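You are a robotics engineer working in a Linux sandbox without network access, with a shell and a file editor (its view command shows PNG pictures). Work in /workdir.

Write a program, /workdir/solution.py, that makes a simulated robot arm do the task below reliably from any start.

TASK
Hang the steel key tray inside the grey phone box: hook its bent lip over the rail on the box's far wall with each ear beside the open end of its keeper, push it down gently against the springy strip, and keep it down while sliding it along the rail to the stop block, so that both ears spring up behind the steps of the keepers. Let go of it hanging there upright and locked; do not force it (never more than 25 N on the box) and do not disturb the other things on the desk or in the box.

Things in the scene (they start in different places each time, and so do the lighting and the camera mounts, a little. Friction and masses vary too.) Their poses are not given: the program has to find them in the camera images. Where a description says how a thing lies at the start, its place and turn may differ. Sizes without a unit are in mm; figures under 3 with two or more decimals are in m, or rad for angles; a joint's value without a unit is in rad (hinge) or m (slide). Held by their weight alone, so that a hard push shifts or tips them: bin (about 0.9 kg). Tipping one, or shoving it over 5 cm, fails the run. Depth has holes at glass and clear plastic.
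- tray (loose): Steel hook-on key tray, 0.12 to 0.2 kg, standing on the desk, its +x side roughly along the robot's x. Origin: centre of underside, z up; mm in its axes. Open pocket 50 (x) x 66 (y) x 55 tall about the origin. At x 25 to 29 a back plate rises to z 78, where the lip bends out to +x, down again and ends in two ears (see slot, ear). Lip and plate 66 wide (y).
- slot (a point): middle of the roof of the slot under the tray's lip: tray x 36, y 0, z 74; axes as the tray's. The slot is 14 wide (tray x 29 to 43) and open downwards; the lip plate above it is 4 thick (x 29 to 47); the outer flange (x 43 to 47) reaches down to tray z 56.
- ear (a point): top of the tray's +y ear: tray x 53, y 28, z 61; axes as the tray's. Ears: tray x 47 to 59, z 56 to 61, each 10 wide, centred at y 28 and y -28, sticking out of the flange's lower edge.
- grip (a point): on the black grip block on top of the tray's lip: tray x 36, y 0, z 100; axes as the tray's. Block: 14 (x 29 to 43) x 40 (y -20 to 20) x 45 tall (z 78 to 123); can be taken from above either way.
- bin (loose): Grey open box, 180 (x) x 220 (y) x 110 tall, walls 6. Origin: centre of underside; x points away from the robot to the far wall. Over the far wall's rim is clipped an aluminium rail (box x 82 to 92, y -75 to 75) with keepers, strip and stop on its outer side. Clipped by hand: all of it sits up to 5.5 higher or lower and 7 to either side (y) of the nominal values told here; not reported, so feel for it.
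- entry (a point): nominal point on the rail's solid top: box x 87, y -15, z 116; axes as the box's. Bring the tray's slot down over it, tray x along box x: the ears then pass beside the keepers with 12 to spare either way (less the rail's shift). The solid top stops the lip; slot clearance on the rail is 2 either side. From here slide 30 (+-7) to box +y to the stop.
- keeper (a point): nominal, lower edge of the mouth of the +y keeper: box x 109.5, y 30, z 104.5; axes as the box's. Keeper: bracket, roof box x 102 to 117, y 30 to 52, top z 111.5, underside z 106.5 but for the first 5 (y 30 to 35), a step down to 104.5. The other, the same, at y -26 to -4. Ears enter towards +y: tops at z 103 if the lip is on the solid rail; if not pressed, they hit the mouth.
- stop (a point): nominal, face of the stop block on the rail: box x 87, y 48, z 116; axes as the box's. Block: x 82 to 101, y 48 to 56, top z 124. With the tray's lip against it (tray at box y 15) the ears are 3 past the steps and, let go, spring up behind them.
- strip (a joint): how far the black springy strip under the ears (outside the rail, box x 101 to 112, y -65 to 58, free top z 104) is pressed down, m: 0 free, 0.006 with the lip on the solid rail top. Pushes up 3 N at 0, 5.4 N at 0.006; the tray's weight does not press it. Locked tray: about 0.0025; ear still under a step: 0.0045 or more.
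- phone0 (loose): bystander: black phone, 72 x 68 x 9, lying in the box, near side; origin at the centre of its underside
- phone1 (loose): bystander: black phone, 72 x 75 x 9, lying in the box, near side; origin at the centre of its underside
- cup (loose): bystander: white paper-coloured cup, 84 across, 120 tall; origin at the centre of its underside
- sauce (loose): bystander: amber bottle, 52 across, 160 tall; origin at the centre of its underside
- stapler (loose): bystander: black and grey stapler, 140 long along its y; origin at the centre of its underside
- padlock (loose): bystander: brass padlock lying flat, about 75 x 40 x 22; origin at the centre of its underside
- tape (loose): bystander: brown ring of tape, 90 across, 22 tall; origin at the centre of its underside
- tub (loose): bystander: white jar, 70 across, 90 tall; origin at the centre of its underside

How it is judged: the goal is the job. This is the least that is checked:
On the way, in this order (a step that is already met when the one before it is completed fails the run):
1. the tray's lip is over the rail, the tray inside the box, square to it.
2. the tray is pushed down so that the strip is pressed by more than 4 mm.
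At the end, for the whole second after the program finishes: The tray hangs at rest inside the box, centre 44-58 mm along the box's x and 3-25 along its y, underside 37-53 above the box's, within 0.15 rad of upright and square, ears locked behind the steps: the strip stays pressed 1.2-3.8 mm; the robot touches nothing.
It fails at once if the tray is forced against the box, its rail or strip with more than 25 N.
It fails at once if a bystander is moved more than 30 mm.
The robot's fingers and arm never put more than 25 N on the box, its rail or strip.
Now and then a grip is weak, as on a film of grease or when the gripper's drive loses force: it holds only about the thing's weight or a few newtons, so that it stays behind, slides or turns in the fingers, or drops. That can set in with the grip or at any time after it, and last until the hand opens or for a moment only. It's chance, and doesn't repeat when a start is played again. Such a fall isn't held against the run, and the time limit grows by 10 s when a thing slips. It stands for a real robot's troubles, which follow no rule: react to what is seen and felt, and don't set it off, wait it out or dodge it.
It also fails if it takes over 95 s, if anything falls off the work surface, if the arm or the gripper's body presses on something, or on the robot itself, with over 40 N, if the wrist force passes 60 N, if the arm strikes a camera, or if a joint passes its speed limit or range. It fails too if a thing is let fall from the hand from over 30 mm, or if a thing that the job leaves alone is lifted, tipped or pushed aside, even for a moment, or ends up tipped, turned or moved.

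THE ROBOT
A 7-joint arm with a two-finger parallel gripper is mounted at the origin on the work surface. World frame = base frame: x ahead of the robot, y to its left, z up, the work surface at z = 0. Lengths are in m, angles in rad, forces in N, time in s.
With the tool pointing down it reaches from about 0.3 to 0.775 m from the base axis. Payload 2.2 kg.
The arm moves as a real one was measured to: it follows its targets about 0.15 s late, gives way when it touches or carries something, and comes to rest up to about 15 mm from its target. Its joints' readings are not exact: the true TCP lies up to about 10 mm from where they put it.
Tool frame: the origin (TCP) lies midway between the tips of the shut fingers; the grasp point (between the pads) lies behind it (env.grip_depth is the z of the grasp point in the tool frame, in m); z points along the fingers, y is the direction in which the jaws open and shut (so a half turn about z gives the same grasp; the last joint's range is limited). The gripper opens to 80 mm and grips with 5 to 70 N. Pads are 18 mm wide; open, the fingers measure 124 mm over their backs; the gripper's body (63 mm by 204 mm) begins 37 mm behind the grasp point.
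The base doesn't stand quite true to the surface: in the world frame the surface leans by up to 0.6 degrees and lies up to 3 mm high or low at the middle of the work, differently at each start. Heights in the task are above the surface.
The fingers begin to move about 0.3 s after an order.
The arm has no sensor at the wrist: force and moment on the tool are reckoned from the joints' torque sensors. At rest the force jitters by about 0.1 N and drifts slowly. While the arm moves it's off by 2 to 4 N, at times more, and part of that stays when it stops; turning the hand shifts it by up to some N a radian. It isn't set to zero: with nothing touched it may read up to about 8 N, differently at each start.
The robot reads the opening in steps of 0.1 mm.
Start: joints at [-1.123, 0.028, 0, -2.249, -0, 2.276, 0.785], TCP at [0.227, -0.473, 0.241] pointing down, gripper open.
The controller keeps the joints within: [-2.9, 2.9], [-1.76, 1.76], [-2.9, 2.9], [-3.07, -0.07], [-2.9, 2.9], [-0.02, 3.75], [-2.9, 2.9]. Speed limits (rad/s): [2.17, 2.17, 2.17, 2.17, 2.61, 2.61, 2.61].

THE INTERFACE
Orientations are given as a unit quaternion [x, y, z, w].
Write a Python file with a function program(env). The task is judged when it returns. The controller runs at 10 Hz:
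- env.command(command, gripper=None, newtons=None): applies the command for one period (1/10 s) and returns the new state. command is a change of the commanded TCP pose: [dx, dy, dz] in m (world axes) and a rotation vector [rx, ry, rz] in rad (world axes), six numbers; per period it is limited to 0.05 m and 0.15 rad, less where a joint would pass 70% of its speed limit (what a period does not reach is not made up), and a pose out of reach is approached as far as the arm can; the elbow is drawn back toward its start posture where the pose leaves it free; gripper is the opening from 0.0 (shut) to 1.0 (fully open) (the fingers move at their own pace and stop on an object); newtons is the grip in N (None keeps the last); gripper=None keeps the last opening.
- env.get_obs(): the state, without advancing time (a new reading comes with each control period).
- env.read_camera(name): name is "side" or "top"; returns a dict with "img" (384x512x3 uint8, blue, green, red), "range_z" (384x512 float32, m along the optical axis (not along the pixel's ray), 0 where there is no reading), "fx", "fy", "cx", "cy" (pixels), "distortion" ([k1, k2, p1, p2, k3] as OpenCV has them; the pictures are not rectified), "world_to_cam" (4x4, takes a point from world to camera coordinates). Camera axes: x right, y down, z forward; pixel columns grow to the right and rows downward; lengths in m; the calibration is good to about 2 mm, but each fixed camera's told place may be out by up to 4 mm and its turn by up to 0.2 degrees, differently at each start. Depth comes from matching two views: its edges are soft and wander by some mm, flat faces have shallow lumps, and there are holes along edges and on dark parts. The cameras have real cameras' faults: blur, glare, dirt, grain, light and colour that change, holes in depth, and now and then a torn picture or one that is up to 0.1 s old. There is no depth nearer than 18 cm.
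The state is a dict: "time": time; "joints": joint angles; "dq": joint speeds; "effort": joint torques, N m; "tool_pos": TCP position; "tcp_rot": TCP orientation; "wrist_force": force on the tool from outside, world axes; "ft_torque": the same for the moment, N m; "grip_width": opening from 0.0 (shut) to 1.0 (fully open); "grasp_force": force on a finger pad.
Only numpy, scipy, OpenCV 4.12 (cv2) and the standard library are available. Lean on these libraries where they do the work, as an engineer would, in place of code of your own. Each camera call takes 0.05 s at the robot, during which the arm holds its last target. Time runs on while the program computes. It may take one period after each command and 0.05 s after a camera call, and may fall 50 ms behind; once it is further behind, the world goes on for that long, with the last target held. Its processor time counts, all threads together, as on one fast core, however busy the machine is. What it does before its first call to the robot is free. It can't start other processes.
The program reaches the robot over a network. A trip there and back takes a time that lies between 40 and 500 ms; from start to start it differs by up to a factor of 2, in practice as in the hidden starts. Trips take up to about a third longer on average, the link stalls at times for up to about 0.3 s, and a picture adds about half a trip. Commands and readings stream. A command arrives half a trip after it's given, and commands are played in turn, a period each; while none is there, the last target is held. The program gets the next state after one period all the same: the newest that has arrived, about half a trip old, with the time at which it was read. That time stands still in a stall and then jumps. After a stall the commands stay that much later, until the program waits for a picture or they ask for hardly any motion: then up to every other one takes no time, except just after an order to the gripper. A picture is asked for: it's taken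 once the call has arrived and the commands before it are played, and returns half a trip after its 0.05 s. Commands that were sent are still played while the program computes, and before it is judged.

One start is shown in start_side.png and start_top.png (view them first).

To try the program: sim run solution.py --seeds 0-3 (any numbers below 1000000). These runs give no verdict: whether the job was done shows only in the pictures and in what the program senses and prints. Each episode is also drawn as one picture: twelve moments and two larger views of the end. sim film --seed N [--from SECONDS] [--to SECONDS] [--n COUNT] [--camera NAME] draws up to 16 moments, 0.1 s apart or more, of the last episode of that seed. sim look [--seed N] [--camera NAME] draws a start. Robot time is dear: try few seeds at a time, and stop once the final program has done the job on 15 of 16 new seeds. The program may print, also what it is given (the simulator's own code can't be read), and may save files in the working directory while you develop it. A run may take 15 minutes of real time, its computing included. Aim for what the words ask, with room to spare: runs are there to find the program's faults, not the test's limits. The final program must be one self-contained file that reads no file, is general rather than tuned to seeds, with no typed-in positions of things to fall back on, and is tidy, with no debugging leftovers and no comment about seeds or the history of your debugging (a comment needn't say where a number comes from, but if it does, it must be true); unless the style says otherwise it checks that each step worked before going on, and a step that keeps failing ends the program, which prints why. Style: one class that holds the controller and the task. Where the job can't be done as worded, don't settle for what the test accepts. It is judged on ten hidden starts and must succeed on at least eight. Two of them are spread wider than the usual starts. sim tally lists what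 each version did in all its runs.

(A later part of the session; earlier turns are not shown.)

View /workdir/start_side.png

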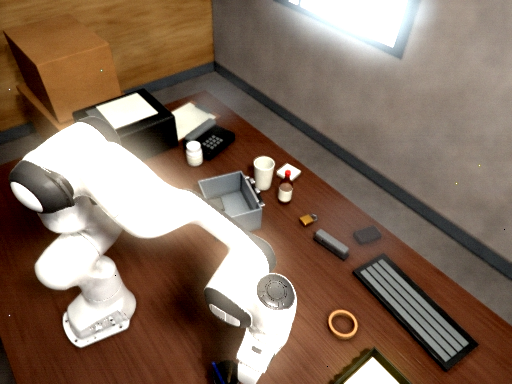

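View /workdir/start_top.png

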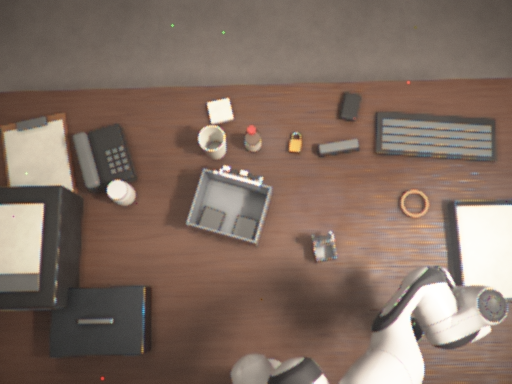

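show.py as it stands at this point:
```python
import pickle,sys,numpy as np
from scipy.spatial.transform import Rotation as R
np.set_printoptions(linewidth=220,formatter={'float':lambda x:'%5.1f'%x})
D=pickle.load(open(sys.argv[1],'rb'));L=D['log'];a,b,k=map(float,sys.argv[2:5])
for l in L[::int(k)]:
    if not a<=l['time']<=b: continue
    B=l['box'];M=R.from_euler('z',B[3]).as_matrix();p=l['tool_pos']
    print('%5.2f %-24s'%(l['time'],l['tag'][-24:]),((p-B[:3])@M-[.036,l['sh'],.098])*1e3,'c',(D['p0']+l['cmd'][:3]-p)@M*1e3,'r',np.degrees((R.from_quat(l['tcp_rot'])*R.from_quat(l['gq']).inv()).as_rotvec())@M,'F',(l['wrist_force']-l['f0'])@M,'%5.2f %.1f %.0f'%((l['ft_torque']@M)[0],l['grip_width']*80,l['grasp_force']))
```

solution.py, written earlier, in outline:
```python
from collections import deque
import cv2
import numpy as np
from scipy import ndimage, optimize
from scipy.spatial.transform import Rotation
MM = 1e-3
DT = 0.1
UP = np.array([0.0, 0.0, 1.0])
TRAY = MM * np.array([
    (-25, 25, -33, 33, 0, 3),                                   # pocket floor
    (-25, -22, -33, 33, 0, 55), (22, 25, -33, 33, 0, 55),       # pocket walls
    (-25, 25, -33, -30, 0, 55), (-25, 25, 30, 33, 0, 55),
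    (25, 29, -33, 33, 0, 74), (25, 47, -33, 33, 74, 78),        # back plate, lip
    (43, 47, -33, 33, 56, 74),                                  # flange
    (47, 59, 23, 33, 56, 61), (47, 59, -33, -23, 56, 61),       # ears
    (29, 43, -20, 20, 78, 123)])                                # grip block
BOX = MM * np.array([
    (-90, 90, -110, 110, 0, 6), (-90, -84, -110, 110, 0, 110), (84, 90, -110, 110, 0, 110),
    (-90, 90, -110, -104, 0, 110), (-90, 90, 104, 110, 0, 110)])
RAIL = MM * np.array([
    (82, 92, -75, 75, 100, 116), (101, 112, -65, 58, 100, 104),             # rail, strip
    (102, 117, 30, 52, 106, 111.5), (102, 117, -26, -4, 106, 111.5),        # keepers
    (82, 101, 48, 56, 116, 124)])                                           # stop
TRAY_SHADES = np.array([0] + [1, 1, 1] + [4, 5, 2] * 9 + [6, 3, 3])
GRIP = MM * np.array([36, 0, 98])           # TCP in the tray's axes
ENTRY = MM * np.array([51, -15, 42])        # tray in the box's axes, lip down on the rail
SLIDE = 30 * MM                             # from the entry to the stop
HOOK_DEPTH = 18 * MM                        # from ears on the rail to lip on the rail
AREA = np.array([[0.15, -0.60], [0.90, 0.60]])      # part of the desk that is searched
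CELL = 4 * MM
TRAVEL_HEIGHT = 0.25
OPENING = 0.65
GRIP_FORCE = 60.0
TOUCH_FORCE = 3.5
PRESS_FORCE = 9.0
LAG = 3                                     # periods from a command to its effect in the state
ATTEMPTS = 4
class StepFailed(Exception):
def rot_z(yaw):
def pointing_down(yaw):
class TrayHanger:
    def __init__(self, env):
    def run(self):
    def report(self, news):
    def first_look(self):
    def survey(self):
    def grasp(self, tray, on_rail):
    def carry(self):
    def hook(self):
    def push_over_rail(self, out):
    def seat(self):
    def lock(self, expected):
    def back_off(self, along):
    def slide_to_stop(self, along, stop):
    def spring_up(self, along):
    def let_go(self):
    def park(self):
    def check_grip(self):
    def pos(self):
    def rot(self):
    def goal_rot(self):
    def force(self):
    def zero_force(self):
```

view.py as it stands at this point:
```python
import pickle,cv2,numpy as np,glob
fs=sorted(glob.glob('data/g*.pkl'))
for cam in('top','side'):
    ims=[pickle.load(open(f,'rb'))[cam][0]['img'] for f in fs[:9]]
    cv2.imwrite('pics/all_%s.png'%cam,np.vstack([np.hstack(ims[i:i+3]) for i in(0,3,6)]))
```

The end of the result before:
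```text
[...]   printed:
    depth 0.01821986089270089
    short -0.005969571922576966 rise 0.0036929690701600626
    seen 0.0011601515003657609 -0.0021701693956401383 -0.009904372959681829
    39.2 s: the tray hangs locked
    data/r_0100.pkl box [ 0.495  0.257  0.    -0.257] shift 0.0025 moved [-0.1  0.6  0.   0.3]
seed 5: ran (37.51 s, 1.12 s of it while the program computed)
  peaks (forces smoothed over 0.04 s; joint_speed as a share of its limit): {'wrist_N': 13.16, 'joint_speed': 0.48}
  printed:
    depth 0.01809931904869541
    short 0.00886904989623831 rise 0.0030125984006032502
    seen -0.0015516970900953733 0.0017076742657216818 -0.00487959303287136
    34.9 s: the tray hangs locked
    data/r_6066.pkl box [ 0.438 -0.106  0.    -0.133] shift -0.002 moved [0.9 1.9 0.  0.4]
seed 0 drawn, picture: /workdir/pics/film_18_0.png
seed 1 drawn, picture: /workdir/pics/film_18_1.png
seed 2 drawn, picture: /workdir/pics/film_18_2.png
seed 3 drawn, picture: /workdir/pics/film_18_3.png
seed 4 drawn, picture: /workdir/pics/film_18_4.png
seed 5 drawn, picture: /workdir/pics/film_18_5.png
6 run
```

```bash
cd /workdir; python3 show.py data/r_5338.pkl 8 25 2;python3 show.py data/r_5338.pkl 25 56 5
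```

View /workdir/pics/film_18_1.png

```text
 8.04 grasp/settle/wait        [198.3 381.4   4.0] c [  8.1   9.7   0.1] r [ -0.3   0.2  -0.3] F [  1.7  -2.1   0.9]  0.26 52.0 0
 8.26 grasp/settle             [198.5 381.5   3.8] c [  7.9   9.5  -0.5] r [ -0.2   0.1  -0.3] F [  1.7  -1.8   1.2]  0.26 52.0 0
 8.45 grasp/settle             [198.5 381.5   3.7] c [  7.8   9.4  -1.6] r [ -0.2   0.1  -0.3] F [  1.7  -1.8   1.2]  0.26 52.0 0
 8.66 grasp/settle             [198.6 381.4   3.5] c [  7.7   9.4  -2.8] r [ -0.2   0.1  -0.3] F [  1.4  -1.7   1.4]  0.27 52.0 0
 8.86 grasp/settle             [198.7 381.3   2.7] c [  7.5   9.4  -3.2] r [ -0.2   0.1  -0.2] F [  1.2  -1.5   1.8]  0.31 52.0 0
 9.05 grasp/settle             [198.8 381.3   1.2] c [  7.3   9.4  -2.6] r [ -0.1   0.1  -0.1] F [  1.2  -1.3   1.1]  0.27 52.0 0
 9.26 grasp                    [198.9 381.3   0.0] c [  7.1   9.4  -1.6] r [ -0.1   0.1  -0.1] F [  1.1  -1.5   1.3]  0.28 52.0 0
 9.46 grasp                    [198.9 381.3  -0.5] c [  7.1   9.3  -1.0] r [ -0.0   0.1  -0.1] F [  1.1  -1.4   1.1]  0.27 52.0 0
 9.66 grasp                    [199.0 381.4  -0.6] c [  7.0   9.3  -1.0] r [ -0.0   0.1  -0.0] F [  1.0  -1.4   1.4]  0.28 41.3 0
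 9.86 grasp                    [199.1 381.1  -0.7] c [  6.8   9.6  -0.9] r [ -0.0   0.1  -0.0] F [  0.8  -1.3   1.2]  0.26 21.5 0
10.06 grasp/wait               [199.1 381.2  -0.8] c [  6.8   9.5  -0.8] r [ -0.0   0.0  -0.0] F [  0.5  -1.7   2.1]  0.18 13.6 60
10.26 carry/move               [199.2 381.2  -0.8] c [  6.8   9.5   2.9] r [  0.0   0.0  -0.0] F [  0.3  -1.8   3.2]  0.17 13.6 60
10.46 carry/move               [199.2 381.1  -0.8] c [  6.8   9.5  30.2] r [  0.0   0.0  -0.0] F [  0.1  -1.9   3.3]  0.16 13.6 60
10.64 carry/move               [200.8 381.9   3.4] c [  5.2   8.8  70.0] r [  0.2  -0.4  -0.0] F [  0.3  -1.6  -2.6]  0.19 13.6 60
10.86 carry/move               [208.6 383.5  41.3] c [ -2.6   7.1  76.2] r [  0.5  -2.2  -0.1] F [  2.5   0.1  -1.6]  0.21 13.6 60
11.06 carry/move               [207.9 383.1  93.9] c [ -1.9   7.6  50.9] r [  0.5  -2.4  -0.1] F [  1.6   0.0  -1.0]  0.16 13.6 60
11.24 carry/move               [204.8 382.4 130.8] c [ -0.4   4.5  17.6] r [  0.4  -2.4  -0.5] F [ -0.3  -1.9  -0.9]  0.09 13.6 60
11.46 carry/move               [202.8 381.3 146.1] c [-10.4 -24.1   2.3] r [  0.3  -2.2  -2.8] F [  1.2  -1.0  -0.3]  0.20 13.6 60
11.66 carry/move               [201.9 367.9 143.2] c [-31.7 -65.3   5.2] r [ -0.0  -1.6  -6.1] F [  1.1  -0.1  -1.4]  0.32 13.6 60
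11.85 carry/move               [189.9 324.4 139.9] c [-48.9 -93.2   8.6] r [ -0.5  -0.5  -9.0] F [  0.7  -0.5  -0.7]  0.35 13.6 60
12.06 carry/move               [160.9 251.3 142.5] c [-51.3 -97.3   5.9] r [ -0.6   0.9 -10.5] F [  0.5  -0.1  -0.2]  0.31 13.6 60
12.25 carry/move               [126.0 176.1 144.5] c [-45.5 -93.5   4.0] r [ -0.3   1.7 -10.9] F [ -0.3  -0.9  -0.9]  0.19 13.6 60
12.46 carry/move               [ 89.2  97.7 145.1] c [-30.9 -69.8   3.3] r [  0.5   1.7  -9.2] F [ -0.8  -0.3   0.3]  0.22 13.6 60
12.66 carry/move               [ 60.4  36.5 145.9] c [-14.2 -38.2   2.6] r [  1.2   1.4  -6.4] F [ -2.5  -0.3  -0.0]  0.12 13.6 60
12.86 carry/wait               [ 41.8  -2.4 145.9] c [  2.0  -4.0   3.2] r [  1.4   1.2  -2.8] F [ -2.0  -1.2  -1.0] -0.03 13.6 60
13.06 carry/move               [ 35.4 -14.6 146.0] c [  8.0   7.2   2.1] r [  1.4   1.0  -0.9] F [ -2.1  -1.8  -0.6]  0.05 13.6 60
13.26 carry/move               [ 36.4 -14.3 146.3] c [  7.0   6.9 -11.7] r [  1.3   0.9  -0.2] F [ -2.3  -0.9  -0.5]  0.14 13.6 60
13.45 carry/move               [ 35.4 -14.3 143.7] c [  8.0   6.9 -30.9] r [  1.2   0.8  -0.0] F [ -1.8  -0.8   1.2]  0.21 13.6 60
13.65 carry/move               [ 32.9 -13.9 126.7] c [ 10.5   6.5 -35.6] r [  0.9   0.9   0.2] F [ -1.9  -0.9  -1.1]  0.07 13.6 60
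13.85 carry/move               [ 32.8 -13.9 102.2] c [ 10.6   6.5 -24.6] r [  0.7   1.1   0.3] F [ -1.8   0.5  -2.0]  0.09 13.6 60
14.06 carry/settle/wait        [ 33.6 -14.5  81.9] c [  9.8   7.1  -6.0] r [  0.7   1.2   0.3] F [ -2.0   0.0  -1.1]  0.18 13.6 60
14.26 carry/settle/wait        [ 34.5 -15.1  74.2] c [  8.9   7.7   1.7] r [  0.7   1.2   0.3] F [ -1.6  -0.3  -1.0]  0.16 13.6 60
14.46 carry/settle             [ 34.8 -15.3  74.1] c [  9.0   7.9   2.1] r [  0.7   1.1   0.3] F [ -2.3  -0.2  -0.9]  0.15 13.6 60
14.66 carry/settle             [ 34.9 -15.3  74.1] c [  9.7   8.0   2.8] r [  0.7   1.0   0.3] F [ -2.3  -0.0  -1.0]  0.15 13.6 60
14.86 carry/settle             [ 35.9 -15.2  74.3] c [  9.3   8.1   3.3] r [  0.6   0.8   0.4] F [ -2.1   0.1  -1.0]  0.15 13.6 60
15.06 carry/settle             [ 37.0 -15.2  74.6] c [  8.5   8.2   3.5] r [  0.6   0.6   0.4] F [ -2.6  -0.1  -1.0]  0.14 13.6 60
15.26 carry/settle             [ 37.9 -15.3  74.9] c [  7.6   8.3   3.7] r [  0.5   0.4   0.4] F [ -2.7  -0.5  -1.4]  0.11 13.6 60
15.46 carry/settle             [ 38.4 -15.4  75.1] c [  6.7   8.6   3.9] r [  0.4   0.2   0.5] F [ -2.6  -0.8  -1.1]  0.12 13.6 60
15.65 carry/settle             [ 38.7 -15.6  75.2] c [  5.8   8.9   4.1] r [  0.4   0.2   0.4] F [ -2.9  -0.9  -1.6]  0.09 13.6 60
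15.86 carry/settle             [ 38.9 -15.7  75.2] c [  5.0   9.2   4.4] r [  0.4   0.1   0.4] F [ -3.3  -0.5  -1.6]  0.09 13.6 60
16.06 hook/lower               [ 38.9 -15.7  75.1] c [  4.3   9.5   2.3] r [  0.4   0.1   0.4] F [ -0.6  -0.1   0.0]  0.10 13.6 60
16.25 hook/lower               [ 38.3 -15.4  74.3] c [  4.2   9.4   0.9] r [  0.4   0.0   0.4] F [ -0.7   0.0   0.4]  0.13 13.6 60
16.45 hook/lower               [ 37.2 -14.8  72.4] c [  5.0   8.9   0.6] r [  0.4  -0.1   0.4] F [ -0.3  -0.2   0.4]  0.12 13.6 60
16.66 hook/lower               [ 36.2 -14.2  70.8] c [  6.0   8.2   0.0] r [  0.4  -0.2   0.4] F [ -0.6   0.4   0.9]  0.18 13.6 60
16.85 hook/lower               [ 35.6 -13.8  69.6] c [  7.0   7.4  -1.0] r [  0.3  -0.3   0.4] F [ -0.7   0.3   1.0]  0.18 13.6 60
17.06 hook/lower               [ 35.0 -13.5  68.6] c [  8.1   6.7  -2.2] r [  0.3  -0.4   0.4] F [ -0.9  -0.1   1.1]  0.19 13.6 60
17.23 hook/lower               [ 34.7 -13.3  67.8] c [  9.1   5.9  -3.6] r [  0.3  -0.4   0.4] F [ -0.7   0.6   1.2]  0.20 13.6 60
17.46 hook/lower               [ 35.0 -13.5  65.6] c [  9.7   5.5  -3.6] r [  0.3  -0.4   0.4] F [ -0.2   0.4   1.2]  0.19 13.6 60
17.64 hook/lower               [ 35.5 -13.8  63.8] c [  9.9   5.2  -4.0] r [  0.2  -0.5   0.4] F [ -0.5   0.7   2.8]  0.14 13.6 60
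17.85 hook/wait                [ 36.0 -14.0  63.6] c [  9.9   5.0  -5.0] r [  0.1  -0.6   0.4] F [ -0.5   1.4   4.2]  0.21 13.6 60
18.06 hook/wait                [ 36.5 -14.2  63.4] c [  9.7   4.9  -4.6] r [  0.1  -0.8   0.3] F [ -1.0   1.5   5.6]  0.18 13.6 60
18.24 hook/push_over_rail      [ 36.6 -14.2  63.4] c [ 11.2   4.6  -4.2] r [  0.0  -0.7   0.2] F [ -0.9   1.1   5.7]  0.20 13.6 60
18.46 hook/push_over_rail      [ 36.8 -14.1  63.4] c [ 12.6   4.2  -3.6] r [ -0.1  -0.7   0.1] F [ -1.5   0.9   5.3]  0.19 13.6 60
18.66 hook/push_over_rail      [ 38.4 -14.5  63.4] c [ 13.1   4.4  -3.2] r [ -0.2  -0.7   0.0] F [ -0.9   0.5   4.7]  0.16 13.6 60
18.86 hook/push_over_rail      [ 40.7 -15.1  63.4] c [ 12.6   4.8  -3.0] r [ -0.3  -0.7   0.0] F [ -0.6  -0.1   4.2]  0.12 13.6 60
19.05 hook/push_over_rail      [ 43.0 -15.6  63.4] c [ 11.8   5.4  -2.8] r [ -0.4  -0.8   0.0] F [ -0.7  -1.0   3.8]  0.08 13.6 60
19.25 hook/push_over_rail      [ 45.3 -15.9  63.4] c [ 10.6   6.0  -2.6] r [ -0.4  -0.8   0.0] F [ -0.6  -1.1   4.4]  0.10 13.6 60
19.46 hook/push_over_rail      [ 47.2 -16.1  63.3] c [  9.6   6.5  -2.4] r [ -0.5  -0.9   0.0] F [ -0.0  -1.6   3.9]  0.04 13.6 60
19.66 hook/push_over_rail      [ 48.7 -16.1  63.3] c [  8.8   6.9  -2.3] r [ -0.5  -0.9   0.0] F [ -0.5  -1.3   3.9]  0.04 13.6 60
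19.86 hook/push_over_rail      [ 50.0 -16.1  63.3] c [  8.2   7.2  -2.2] r [ -0.5  -0.9   0.0] F [ -1.0  -1.9   3.4] -0.04 13.6 60
20.06 hook/push_over_rail      [ 51.3 -15.9  63.3] c [  7.7   7.5  -2.2] r [ -0.5  -1.0   0.0] F [ -1.2  -1.6   3.5] -0.04 13.6 60
20.26 hook/push_over_rail      [ 52.1 -15.8  63.3] c [  7.7   7.7  -2.2] r [ -0.5  -0.9   0.0] F [ -1.2  -1.8   3.2] -0.09 13.6 60
20.46 hook/push_over_rail      [ 53.0 -15.6  63.4] c [  7.9   7.7  -2.3] r [ -0.4  -0.7   0.0] F [ -0.7  -1.7   2.8] -0.14 13.6 60
20.65 hook/push_over_rail      [ 53.9 -15.3  63.4] c [  8.2   7.6  -2.5] r [ -0.3  -0.5   0.0] F [ -0.6  -2.4   3.8] -0.09 13.6 60
20.86 hook/push_over_rail      [ 55.1 -15.0  63.4] c [  8.3   7.4  -2.4] r [ -0.2  -0.3   0.0] F [ -1.1  -2.4   3.9] -0.06 13.6 60
21.06 hook/push_over_rail      [ 56.4 -14.8  63.3] c [  8.5   7.1  -2.2] r [ -0.1  -0.2   0.0] F [ -0.8  -2.4   3.9] -0.03 13.6 60
21.26 hook/push_over_rail      [ 57.2 -13.6  59.8] c [  9.2   5.9   1.2] r [  0.1   0.1   0.1] F [  0.7  -1.3  -0.3]  0.09 13.6 60
21.46 hook/seat/lower          [ 58.9 -14.3  59.7] c [  7.5   6.1  -1.0] r [  0.1   0.2   0.1] F [  0.3  -0.8   0.7]  0.13 13.6 60
21.66 hook/seat/lower          [ 59.7 -14.5  59.3] c [  6.5   6.0  -2.7] r [  0.1   0.2   0.0] F [  0.4  -0.7   2.2]  0.16 13.6 60
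21.85 hook/seat/lower          [ 59.7 -14.6  59.1] c [  6.2   6.0  -4.8] r [  0.1   0.2   0.0] F [  0.3  -0.2   4.3]  0.23 13.6 60
22.04 hook/seat/lower          [ 59.7 -14.6  59.0] c [  5.8   5.8  -6.1] r [  0.1   0.2   0.0] F [  0.1   0.1   5.9]  0.26 13.6 60
22.26 hook/seat/lower          [ 59.6 -14.6  58.9] c [  5.5   5.7  -7.4] r [  0.1   0.2   0.0] F [  0.1   0.3   7.2]  0.31 13.6 60
22.46 hook/seat/wait           [ 59.6 -14.7  58.9] c [  5.3   5.6  -8.2] r [  0.1   0.2   0.0] F [  0.2   0.4   8.4]  0.35 13.6 60
22.66 hook/seat/wait           [ 59.6 -14.7  58.8] c [  5.0   5.5  -8.3] r [  0.1   0.2   0.0] F [  0.1   0.9   9.3]  0.42 13.6 60
22.85 hook/move                [ 59.5 -14.7  58.8] c [  4.9   5.5  -6.6] r [  0.1   0.2   0.0] F [  0.7   0.7   9.2]  0.39 13.6 60
23.06 hook/move                [ 59.5 -14.8  58.8] c [  4.9   5.6   3.0] r [  0.1   0.2  -0.0] F [  0.9   0.9   9.0]  0.36 13.6 60
23.25 hook/move                [ 59.6 -15.5  59.1] c [  4.8   6.2   8.6] r [  0.1   0.2  -0.1] F [  0.9  -0.0   4.0]  0.24 13.6 60
23.45 hook/move                [ 59.9 -16.9  59.9] c [ -0.4   5.9   7.8] r [  0.1   0.1  -0.2] F [  1.0  -0.2   0.8]  0.17 13.6 60
23.66 hook/move                [ 59.7 -17.9  61.0] c [-11.1   3.1   6.7] r [  0.1   0.2  -0.3] F [  1.3   0.3   0.8]  0.20 13.6 60
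23.83 hook/move                [ 56.7 -21.7  61.5] c [-16.7   3.9   6.2] r [  0.1   0.3  -0.7] F [  4.5  -0.7   0.7]  0.24 13.6 60
24.05 hook/settle/wait         [ 48.7 -25.8  61.9] c [-10.0   7.5   5.9] r [  0.2   0.5  -1.4] F [  3.2  -0.4  -1.1]  0.03 13.6 60
24.26 hook/settle/wait         [ 41.2 -27.3  62.4] c [ -2.6   9.0   5.3] r [  0.2   0.7  -1.9] F [  2.6   0.1   0.6]  0.14 13.6 60
24.46 hook/settle              [ 40.9 -27.2  63.2] c [ -3.2   9.4   5.6] r [  0.2   0.6  -1.9] F [  2.8   0.6   0.3]  0.13 13.6 60
24.66 hook/settle              [ 40.8 -27.2  63.2] c [ -5.2  10.3   7.8] r [  0.2   0.6  -1.9] F [  3.1   0.6   0.1]  0.12 13.6 60
24.86 hook/settle              [ 39.3 -26.7  64.1] c [ -5.6  10.7   9.0] r [  0.1   0.6  -1.7] F [  0.5  -0.2   1.1]  0.18 13.6 60
25.46 hook/settle              [ 31.7 -24.0  70.6] c [ -0.0   9.5   9.0] r [ -0.0   0.3  -0.7] F [  1.3   0.5   0.6]  0.17 13.6 60
25.96 hook/lower               [ 32.2 -24.3  75.5] c [  0.6   9.7   5.7] r [ -0.3  -0.2  -0.2] F [  0.3   0.2  -0.0]  0.15 13.6 60
26.45 hook/lower               [ 31.2 -23.7  75.4] c [  2.4   9.3   0.3] r [ -0.2  -0.1   0.0] F [ -0.4  -0.8  -0.3]  0.10 13.6 60
26.95 hook/lower               [ 29.6 -22.2  73.0] c [  6.4   7.0  -2.8] r [ -0.1   0.2   0.1] F [ -0.5  -1.3  -0.3]  0.06 13.6 60
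27.46 hook/lower               [ 28.3 -21.4  68.5] c [ 11.1   4.2  -3.8] r [  0.2   0.7   0.1] F [ -0.8  -1.2  -0.8]  0.03 13.6 60
27.95 hook/lower               [ 29.1 -22.0  64.4] c [ 14.9   2.3  -5.2] r [  0.4   1.0   0.1] F [ -0.8  -0.1   0.9]  0.10 13.6 60
28.44 hook/wait                [ 33.9 -24.8  63.6] c [ 11.8   4.4  -6.5] r [ -0.0   0.3   0.1] F [ -1.2  -0.9   6.2]  0.12 13.6 60
28.96 hook/push_over_rail      [ 35.6 -25.7  63.4] c [ 12.2   6.6  -4.8] r [ -0.2  -0.0   0.1] F [ -1.1  -0.9   5.0] -0.05 13.6 60
29.46 hook/push_over_rail      [ 37.6 -25.2  63.4] c [ 13.9   7.5  -4.2] r [ -0.2  -0.1   0.3] F [ -1.1  -1.1   3.9] -0.09 13.6 60
29.95 hook/push_over_rail      [ 42.3 -23.7  61.2] c [ 13.6   6.6  -2.1] r [ -0.2  -0.0   0.7] F [  0.3  -1.0  -0.0]  0.09 13.6 60
30.46 hook/seat/lower          [ 43.8 -23.8  59.1] c [ 12.2   6.4  -5.4] r [ -0.1   0.1   0.7] F [ -2.8   0.5   2.5]  0.23 13.6 60
30.95 hook/seat/lower          [ 43.7 -23.7  58.7] c [ 12.3   6.1  -8.9] r [ -0.1   0.2   0.7] F [ -2.8   1.2   6.9]  0.30 13.6 60
31.46 hook/seat/wait           [ 43.8 -23.7  58.4] c [ 12.3   5.8 -10.3] r [ -0.0   0.1   0.7] F [ -4.1   1.6  10.3]  0.40 13.6 60
31.96 hook/move                [ 43.8 -23.7  58.4] c [ 12.2   5.8   5.7] r [  0.0   0.1   0.6] F [ -4.6   1.8  10.3]  0.39 13.6 60
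32.46 hook/move                [ 44.7 -25.3  59.6] c [  3.3  20.9   6.2] r [ -0.0  -0.1   0.4] F [ -4.2   0.6   0.0]  0.27 13.6 60
32.94 hook/settle/wait         [ 43.3 -14.5  59.8] c [  2.1  14.5   6.0] r [  0.2   0.1   0.7] F [  1.2  -0.8   0.3]  0.05 13.6 60
33.46 hook/settle              [ 41.6 -11.7  62.8] c [  0.1  15.2   7.4] r [  0.1  -0.1   0.6] F [ -1.2  -0.9   1.4]  0.13 13.6 60
33.96 hook/settle              [ 36.3  -7.9  66.6] c [  1.2  14.9   8.9] r [  0.0  -0.3   0.3] F [ -1.6  -1.0  -0.2]  0.10 13.6 60
34.46 hook/settle              [ 33.7  -5.8  72.0] c [  1.9  13.5   8.7] r [ -0.2  -0.6   0.0] F [ -1.9  -1.2   0.8]  0.18 13.6 60
34.94 hook/lower               [ 33.2  -5.5  75.4] c [  1.9  12.9   1.7] r [ -0.3  -0.8  -0.0] F [  0.2  -0.2   0.1]  0.16 13.6 60
35.46 hook/lower               [ 30.6  -4.0  72.9] c [  5.4  10.4  -1.3] r [ -0.1  -0.4  -0.0] F [ -0.4   0.3   0.6]  0.21 13.6 60
35.96 hook/wait                [ 29.5  -3.4  69.6] c [  9.2   7.8  -2.6] r [  0.1  -0.1  -0.0] F [ -0.8   0.8   4.2]  0.28 13.6 60
36.46 hook/push_over_rail      [ 30.8  -4.1  69.6] c [ 13.1   6.2  -2.0] r [  0.1  -0.1  -0.0] F [ -1.2   1.1   4.1]  0.42 13.6 60
36.95 hook/seat/lower          [ 36.1  -6.6  66.6] c [ 12.2   8.1  -0.1] r [  0.1  -0.0  -0.1] F [ -0.2  -0.5   0.6]  0.20 13.6 60
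37.46 hook/seat/lower          [ 38.8  -6.5  63.9] c [  8.0   8.7  -3.0] r [  0.2   0.1  -0.1] F [  0.6  -0.3   1.3]  0.04 13.6 60
37.96 hook/seat/lower          [ 38.8  -6.4  63.6] c [  6.1   9.0  -7.4] r [  0.2   0.2  -0.1] F [  0.3   0.7   5.7]  0.14 13.6 60
38.45 hook/seat/wait           [ 38.7  -6.4  63.4] c [  4.3   9.3 -10.1] r [  0.3   0.2  -0.1] F [  0.3   0.9   8.5]  0.18 13.6 60
38.95 let_go/wait              [ 38.6  -6.3  63.3] c [  3.3   9.4 -10.1] r [  0.3   0.2  -0.1] F [  1.3   0.9  10.2]  0.12 13.6 60
39.46 let_go/wait              [ 33.0  -3.4  53.3] c [  8.8   6.5  -0.1] r [  0.8   1.2  -0.1] F [ -0.0   0.5   1.1]  0.16 34.2 0
39.95 let_go/move              [ 33.7  -3.7  53.6] c [  8.2   6.9  53.9] r [  0.8   1.1  -0.1] F [ -0.3   0.5  -0.1]  0.20 52.0 0
40.45 park/move                [ 41.4  -8.1 139.4] c [ -0.5   9.0  22.5] r [ -0.4  -0.9   0.4] F [  0.9   0.5   2.5]  0.20 52.0 0
40.96 park/move                [ 28.0 -21.9 161.0] c [-29.2 -49.3   2.3] r [ -0.3  -0.8  14.3] F [  2.7   0.7   1.4]  0.26 52.0 0
41.45 park/move                [-42.6 -123.0 163.0] c [-79.6 -69.0   3.1] r [ -0.6  -1.1  26.1] F [  3.0   1.5   2.2]  0.28 52.0 0
41.95 park/move                [-188.8 -236.6 165.9] c [-107.4 -33.9   3.3] r [ -1.0  -0.8  27.7] F [  6.8  -1.6   1.2]  0.17 52.0 0
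42.46 park/move                [-363.4 -289.2 169.1] c [-63.2   4.5   2.3] r [ -1.1  -0.4  17.0] F [  7.4  -4.9   0.8]  0.13 52.0 0
44.17 grasp                    [-428.0 -310.3 170.3] c [  5.0   8.1   2.5] r [ -1.0   0.0   0.2] F [  7.8  -6.4   0.5]  0.15 52.0 0
44.66 grasp/move               [-424.7 -311.9 171.9] c [ 25.0   0.1  -0.1] r [ -1.0   0.1  -6.5] F [  7.5  -6.8  -0.5]  0.21 52.0 0
45.17 grasp/move               [-379.0 -327.7 170.5] c [ 50.5  -5.6  -1.4] r [ -1.3   0.6 -16.0] F [  6.8  -5.6   1.7]  0.12 52.0 0
45.66 grasp/move               [-295.1 -347.1 167.3] c [ 84.9   0.4  -2.2] r [ -1.5   0.3 -24.4] F [  6.7  -4.2   0.3]  0.16 52.0 0
46.16 grasp/move               [-157.5 -348.3 162.7] c [100.4  21.0  -2.7] r [ -1.0  -1.0 -29.1] F [  4.6  -2.3   1.0]  0.13 52.0 0
46.67 grasp/move               [  7.7 -306.4 157.4] c [ 95.7  45.3  -2.7] r [ -0.4  -1.5 -28.9] F [  2.1   1.4   0.9]  0.15 52.0 0
47.17 grasp/move               [156.7 -222.1 152.2] c [ 82.6  64.6  -2.4] r [ -0.1  -1.6 -27.0] F [ -3.3  -0.3  -0.2]  0.00 52.0 0
47.67 grasp/move               [273.4 -112.3 147.5] c [ 57.4  64.0  -1.6] r [  0.1  -1.4 -21.3] F [ -4.2  -4.4   0.8] -0.00 52.0 0
48.17 grasp/move               [346.0 -11.5 143.9] c [ 31.2  40.7  -0.4] r [  0.5  -1.1 -12.8] F [ -3.2  -6.5   1.1] -0.00 52.0 0
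48.67 grasp/move               [377.5  41.1 141.5] c [ 10.3   9.0  -2.7] r [  0.4  -0.8  -4.0] F [ -4.1  -7.0   0.4]  0.01 52.0 0
49.17 grasp/move               [378.3  43.9 110.0] c [  9.4   6.2 -58.4] r [  0.7   0.8  -2.2] F [ -3.8  -8.5   2.4] -0.07 52.0 0
49.67 grasp/settle/wait        [379.3  43.8  32.3] c [  8.4   6.3   3.7] r [  0.8   0.8  -1.9] F [ -3.2  -7.9   1.4] -0.06 52.0 0
50.16 grasp/settle             [380.3  43.1  32.7] c [ 10.5   5.2   7.6] r [  0.7   0.5  -2.0] F [ -3.4  -8.9   3.0] -0.06 52.0 0
50.66 grasp/settle             [383.5  41.1  38.4] c [  9.7   6.2   7.3] r [  0.3  -0.1  -1.3] F [ -3.7  -9.3   3.3] -0.07 52.0 0
51.17 grasp/settle             [386.6  40.6  43.6] c [  5.9   6.9   5.7] r [  0.1  -0.7  -0.4] F [ -2.9  -8.2   1.9] -0.04 52.0 0
51.67 grasp/move               [387.2  40.5  44.5] c [  4.9   7.0 -10.4] r [  0.0  -0.8  -0.1] F [ -0.6   0.2  -0.7] -0.03 52.0 0
52.17 grasp/move               [382.9  40.8  21.2] c [  9.2   6.7 -15.4] r [  0.1   0.4  -0.1] F [  0.8  -0.4   5.1] -0.20 52.0 0
52.67 grasp/settle/wait        [384.6  40.1  20.8] c [  7.5   7.4 -16.2] r [ -0.0  -0.0  -0.1] F [ -1.8   0.2  12.4] -0.12 52.0 0
53.17 grasp/settle             [384.9  40.2  20.7] c [  6.7   8.2 -21.5] r [ -0.0  -0.1  -0.1] F [ -2.0   0.3  14.8] -0.13 52.0 0
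53.67 grasp/settle             [385.6  40.3  20.5] c [  5.0   8.7 -26.6] r [ -0.1  -0.3  -0.1] F [ -3.1   0.6  19.0] -0.12 52.0 0
54.17 grasp/settle             [386.1  40.4  20.2] c [  3.0   9.1 -31.8] r [ -0.1  -0.4  -0.1] F [ -3.8   0.3  23.7] -0.10 52.0 0
54.67 grasp                    [386.4  40.5  20.1] c [  2.4   9.2 -32.7] r [ -0.1  -0.5  -0.1] F [ -4.2   0.3  26.8] -0.09 50.4 0
```

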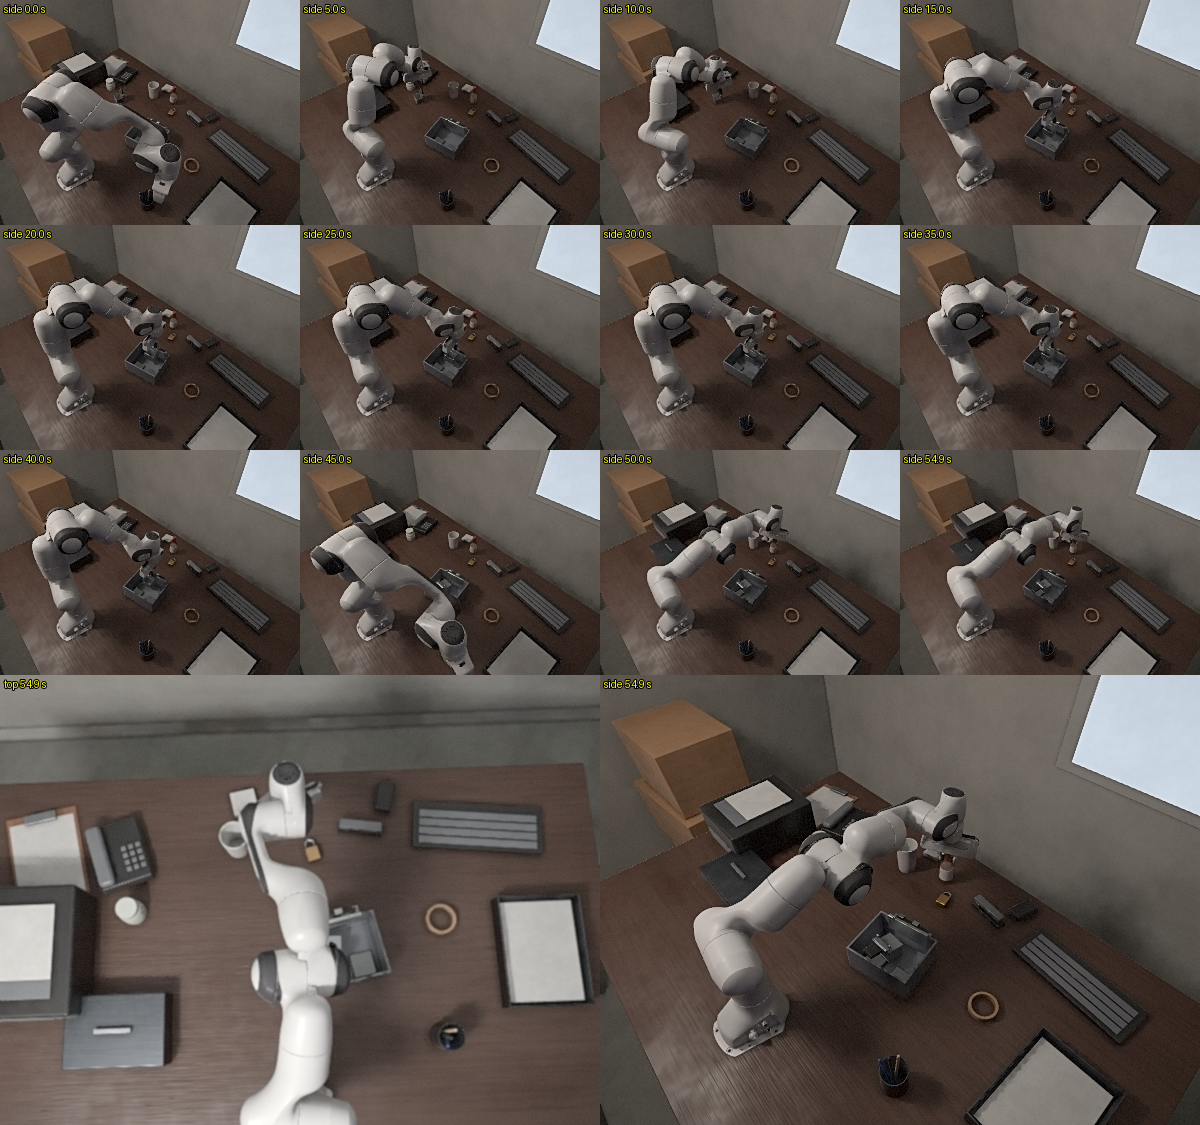

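```bash
cd /workdir; cat > plot.py <<'E'
import pickle,sys,numpy as np,cv2
from scipy.spatial.transform import Rotation as R
out=[]
for f in sys.argv[1:]:
    D=pickle.load(open(f,'rb'));L=[l for l in D['log'] if l['tag'].startswith(('hook','lock'))]
    if not L: continue
    im=np.full((300,960,3),255,np.uint8);t=np.array([l['time'] for l in L]);t0=t[0];sc=940/max(20,t[-1]-t0)
    M=R.from_euler('z',L[0]['box'][3]).as_matrix()
    P=np.array([((l['tool_pos']-l['box'][:3])@M-[.036,l['sh'],.098])*1e3 for l in L]);F=np.array([(l['wrist_force']-l['f0'])@M for l in L])
    for v in range(-10,16,5):cv2.line(im,(0,180-v*10),(960,180-v*10),(200,200,200) if v else (120,120,120))
    def pl(y,c,w=1):cv2.polylines(im,[np.c_[10+(t-t0)*sc,y].astype(np.int32)],False,c,w,cv2.LINE_AA)
    for k,c in enumerate([(0,0,255),(0,160,0),(255,0,0)]):
        pl(180-F[:,k]*10,c);pl([290-(P[:,0]-25)*6,290-(P[:,1]+25)*5,290-(P[:,2]-30)*5][k],tuple(int(.5*x+110) for x in c),2)
    s=[i for i,l in enumerate(L) if 'slide_to' in l['tag']]
    cv2.putText(im,f+(' seat '+str(P[s[0]].round(1))+' stop '+str(P[s[-1]].round(1)) if s else ''),(5,15),0,.5,(0,0,0))
    out.append(im)
if len(out)%2:out.append(out[0]*0)
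cv2.imwrite('pics/plot.png',np.vstack([np.hstack(out[i:i+2]) for i in range(0,len(out),2)]))
E
python3 plot.py data/r_{5196,2701,5394,0100,6066}.pkl
cat > offl.py <<'E'
import pickle,sys,numpy as np,cv2,importlib
from solution import *
np.set_printoptions(precision=3,suppress=True)
class E:
    def __init__(s,shots):s.s=list(shots)
    def get_obs(s):return dict(time=0,tool_pos=np.array([.2,-.4,.2]),tcp_rot=[1,0,0,0],wrist_force=np.zeros(3))
    def read_camera(s,n):return s.s.pop(0)
E
cat > t1.py <<'E'
from offl import *
D=pickle.load(open('data/r_5338.pkl','rb'));h=TrayHanger(E(D['shots']));print(h.survey());h.look();h.find_box()
Y=np.radians(np.arange(-100,101,10))
print(h.match_heights(h.cloud,TRAY,.02,Y))
import glob
for f in sorted(glob.glob('data/g*.pkl')):
    g=TrayHanger(E(pickle.load(open(f,'rb'))['top']));g.look();p,m=g.match_heights(g.cloud,TRAY,.02,Y)
    c=g.cloud[np.linalg.norm(g.cloud[:,:2]-p[:2],axis=1)>.08];p2,m2=g.match_heights(c,TRAY,.02,Y)
    b=c[np.linalg.norm(c[:,:2]-p2[:2],axis=1)<.07];a=g.cloud[np.linalg.norm(g.cloud[:,:2]-p[:2],axis=1)<.06]
    print(p,round(m,3),np.sort(a[:,2])[[-1,-5,-20]],p2,round(m2,3),np.sort(b[:,2])[[-1,-5,-20]])
E
python3 t1.py
```

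View /workdir/pics/plot.png

```text
(array([ 0.495,  0.314,  0.   , -0.282]), False)
(array([ 0.804, -0.022,  0.   ,  1.745]), np.float32(0.1944654))
[ 0.496 -0.062  0.     0.175] 0.12 [0.111 0.109 0.105] [ 0.704  0.042  0.    -1.396] 0.219 [0.158 0.155 0.139]
[ 0.468 -0.17   0.    -0.698] 0.113 [0.121 0.118 0.112] [ 0.772 -0.01   0.     1.396] 0.215 [0.164 0.159 0.153]
[0.468 0.246 0.    0.   ] 0.107 [0.117 0.112 0.108] [ 0.78   0.05   0.    -1.745] 0.208 [0.155 0.152 0.149]
[ 0.432 -0.114  0.     0.175] 0.106 [0.12  0.114 0.109] [ 0.756 -0.026  0.     1.745] 0.218 [0.158 0.154 0.146]
[ 0.496  0.314  0.    -0.175] 0.111 [0.114 0.111 0.106] [ 0.804 -0.022  0.     1.745] 0.198 [0.157 0.152 0.143]
[ 0.524  0.242  0.    -0.698] 0.115 [0.117 0.113 0.108] [ 0.78  -0.062  0.     1.745] 0.227 [0.154 0.151 0.14 ]
[ 0.604 -0.094  0.    -0.175] 0.104 [0.116 0.113 0.108] [ 0.788 -0.074  0.     1.396] 0.198 [0.161 0.158 0.153]
[0.56  0.142 0.    0.175] 0.098 [0.117 0.115 0.112] [ 0.772 -0.018  0.     1.396] 0.232 [0.158 0.154 0.138]
[ 0.508 -0.27   0.    -0.175] 0.117 [0.118 0.115 0.107] [ 0.788 -0.042  0.     1.396] 0.229 [0.161 0.159 0.152]
[0.588 0.146 0.    0.   ] 0.109 [0.117 0.114 0.109] [0.736 0.026 0.    1.745] 0.197 [0.154 0.151 0.148]
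```

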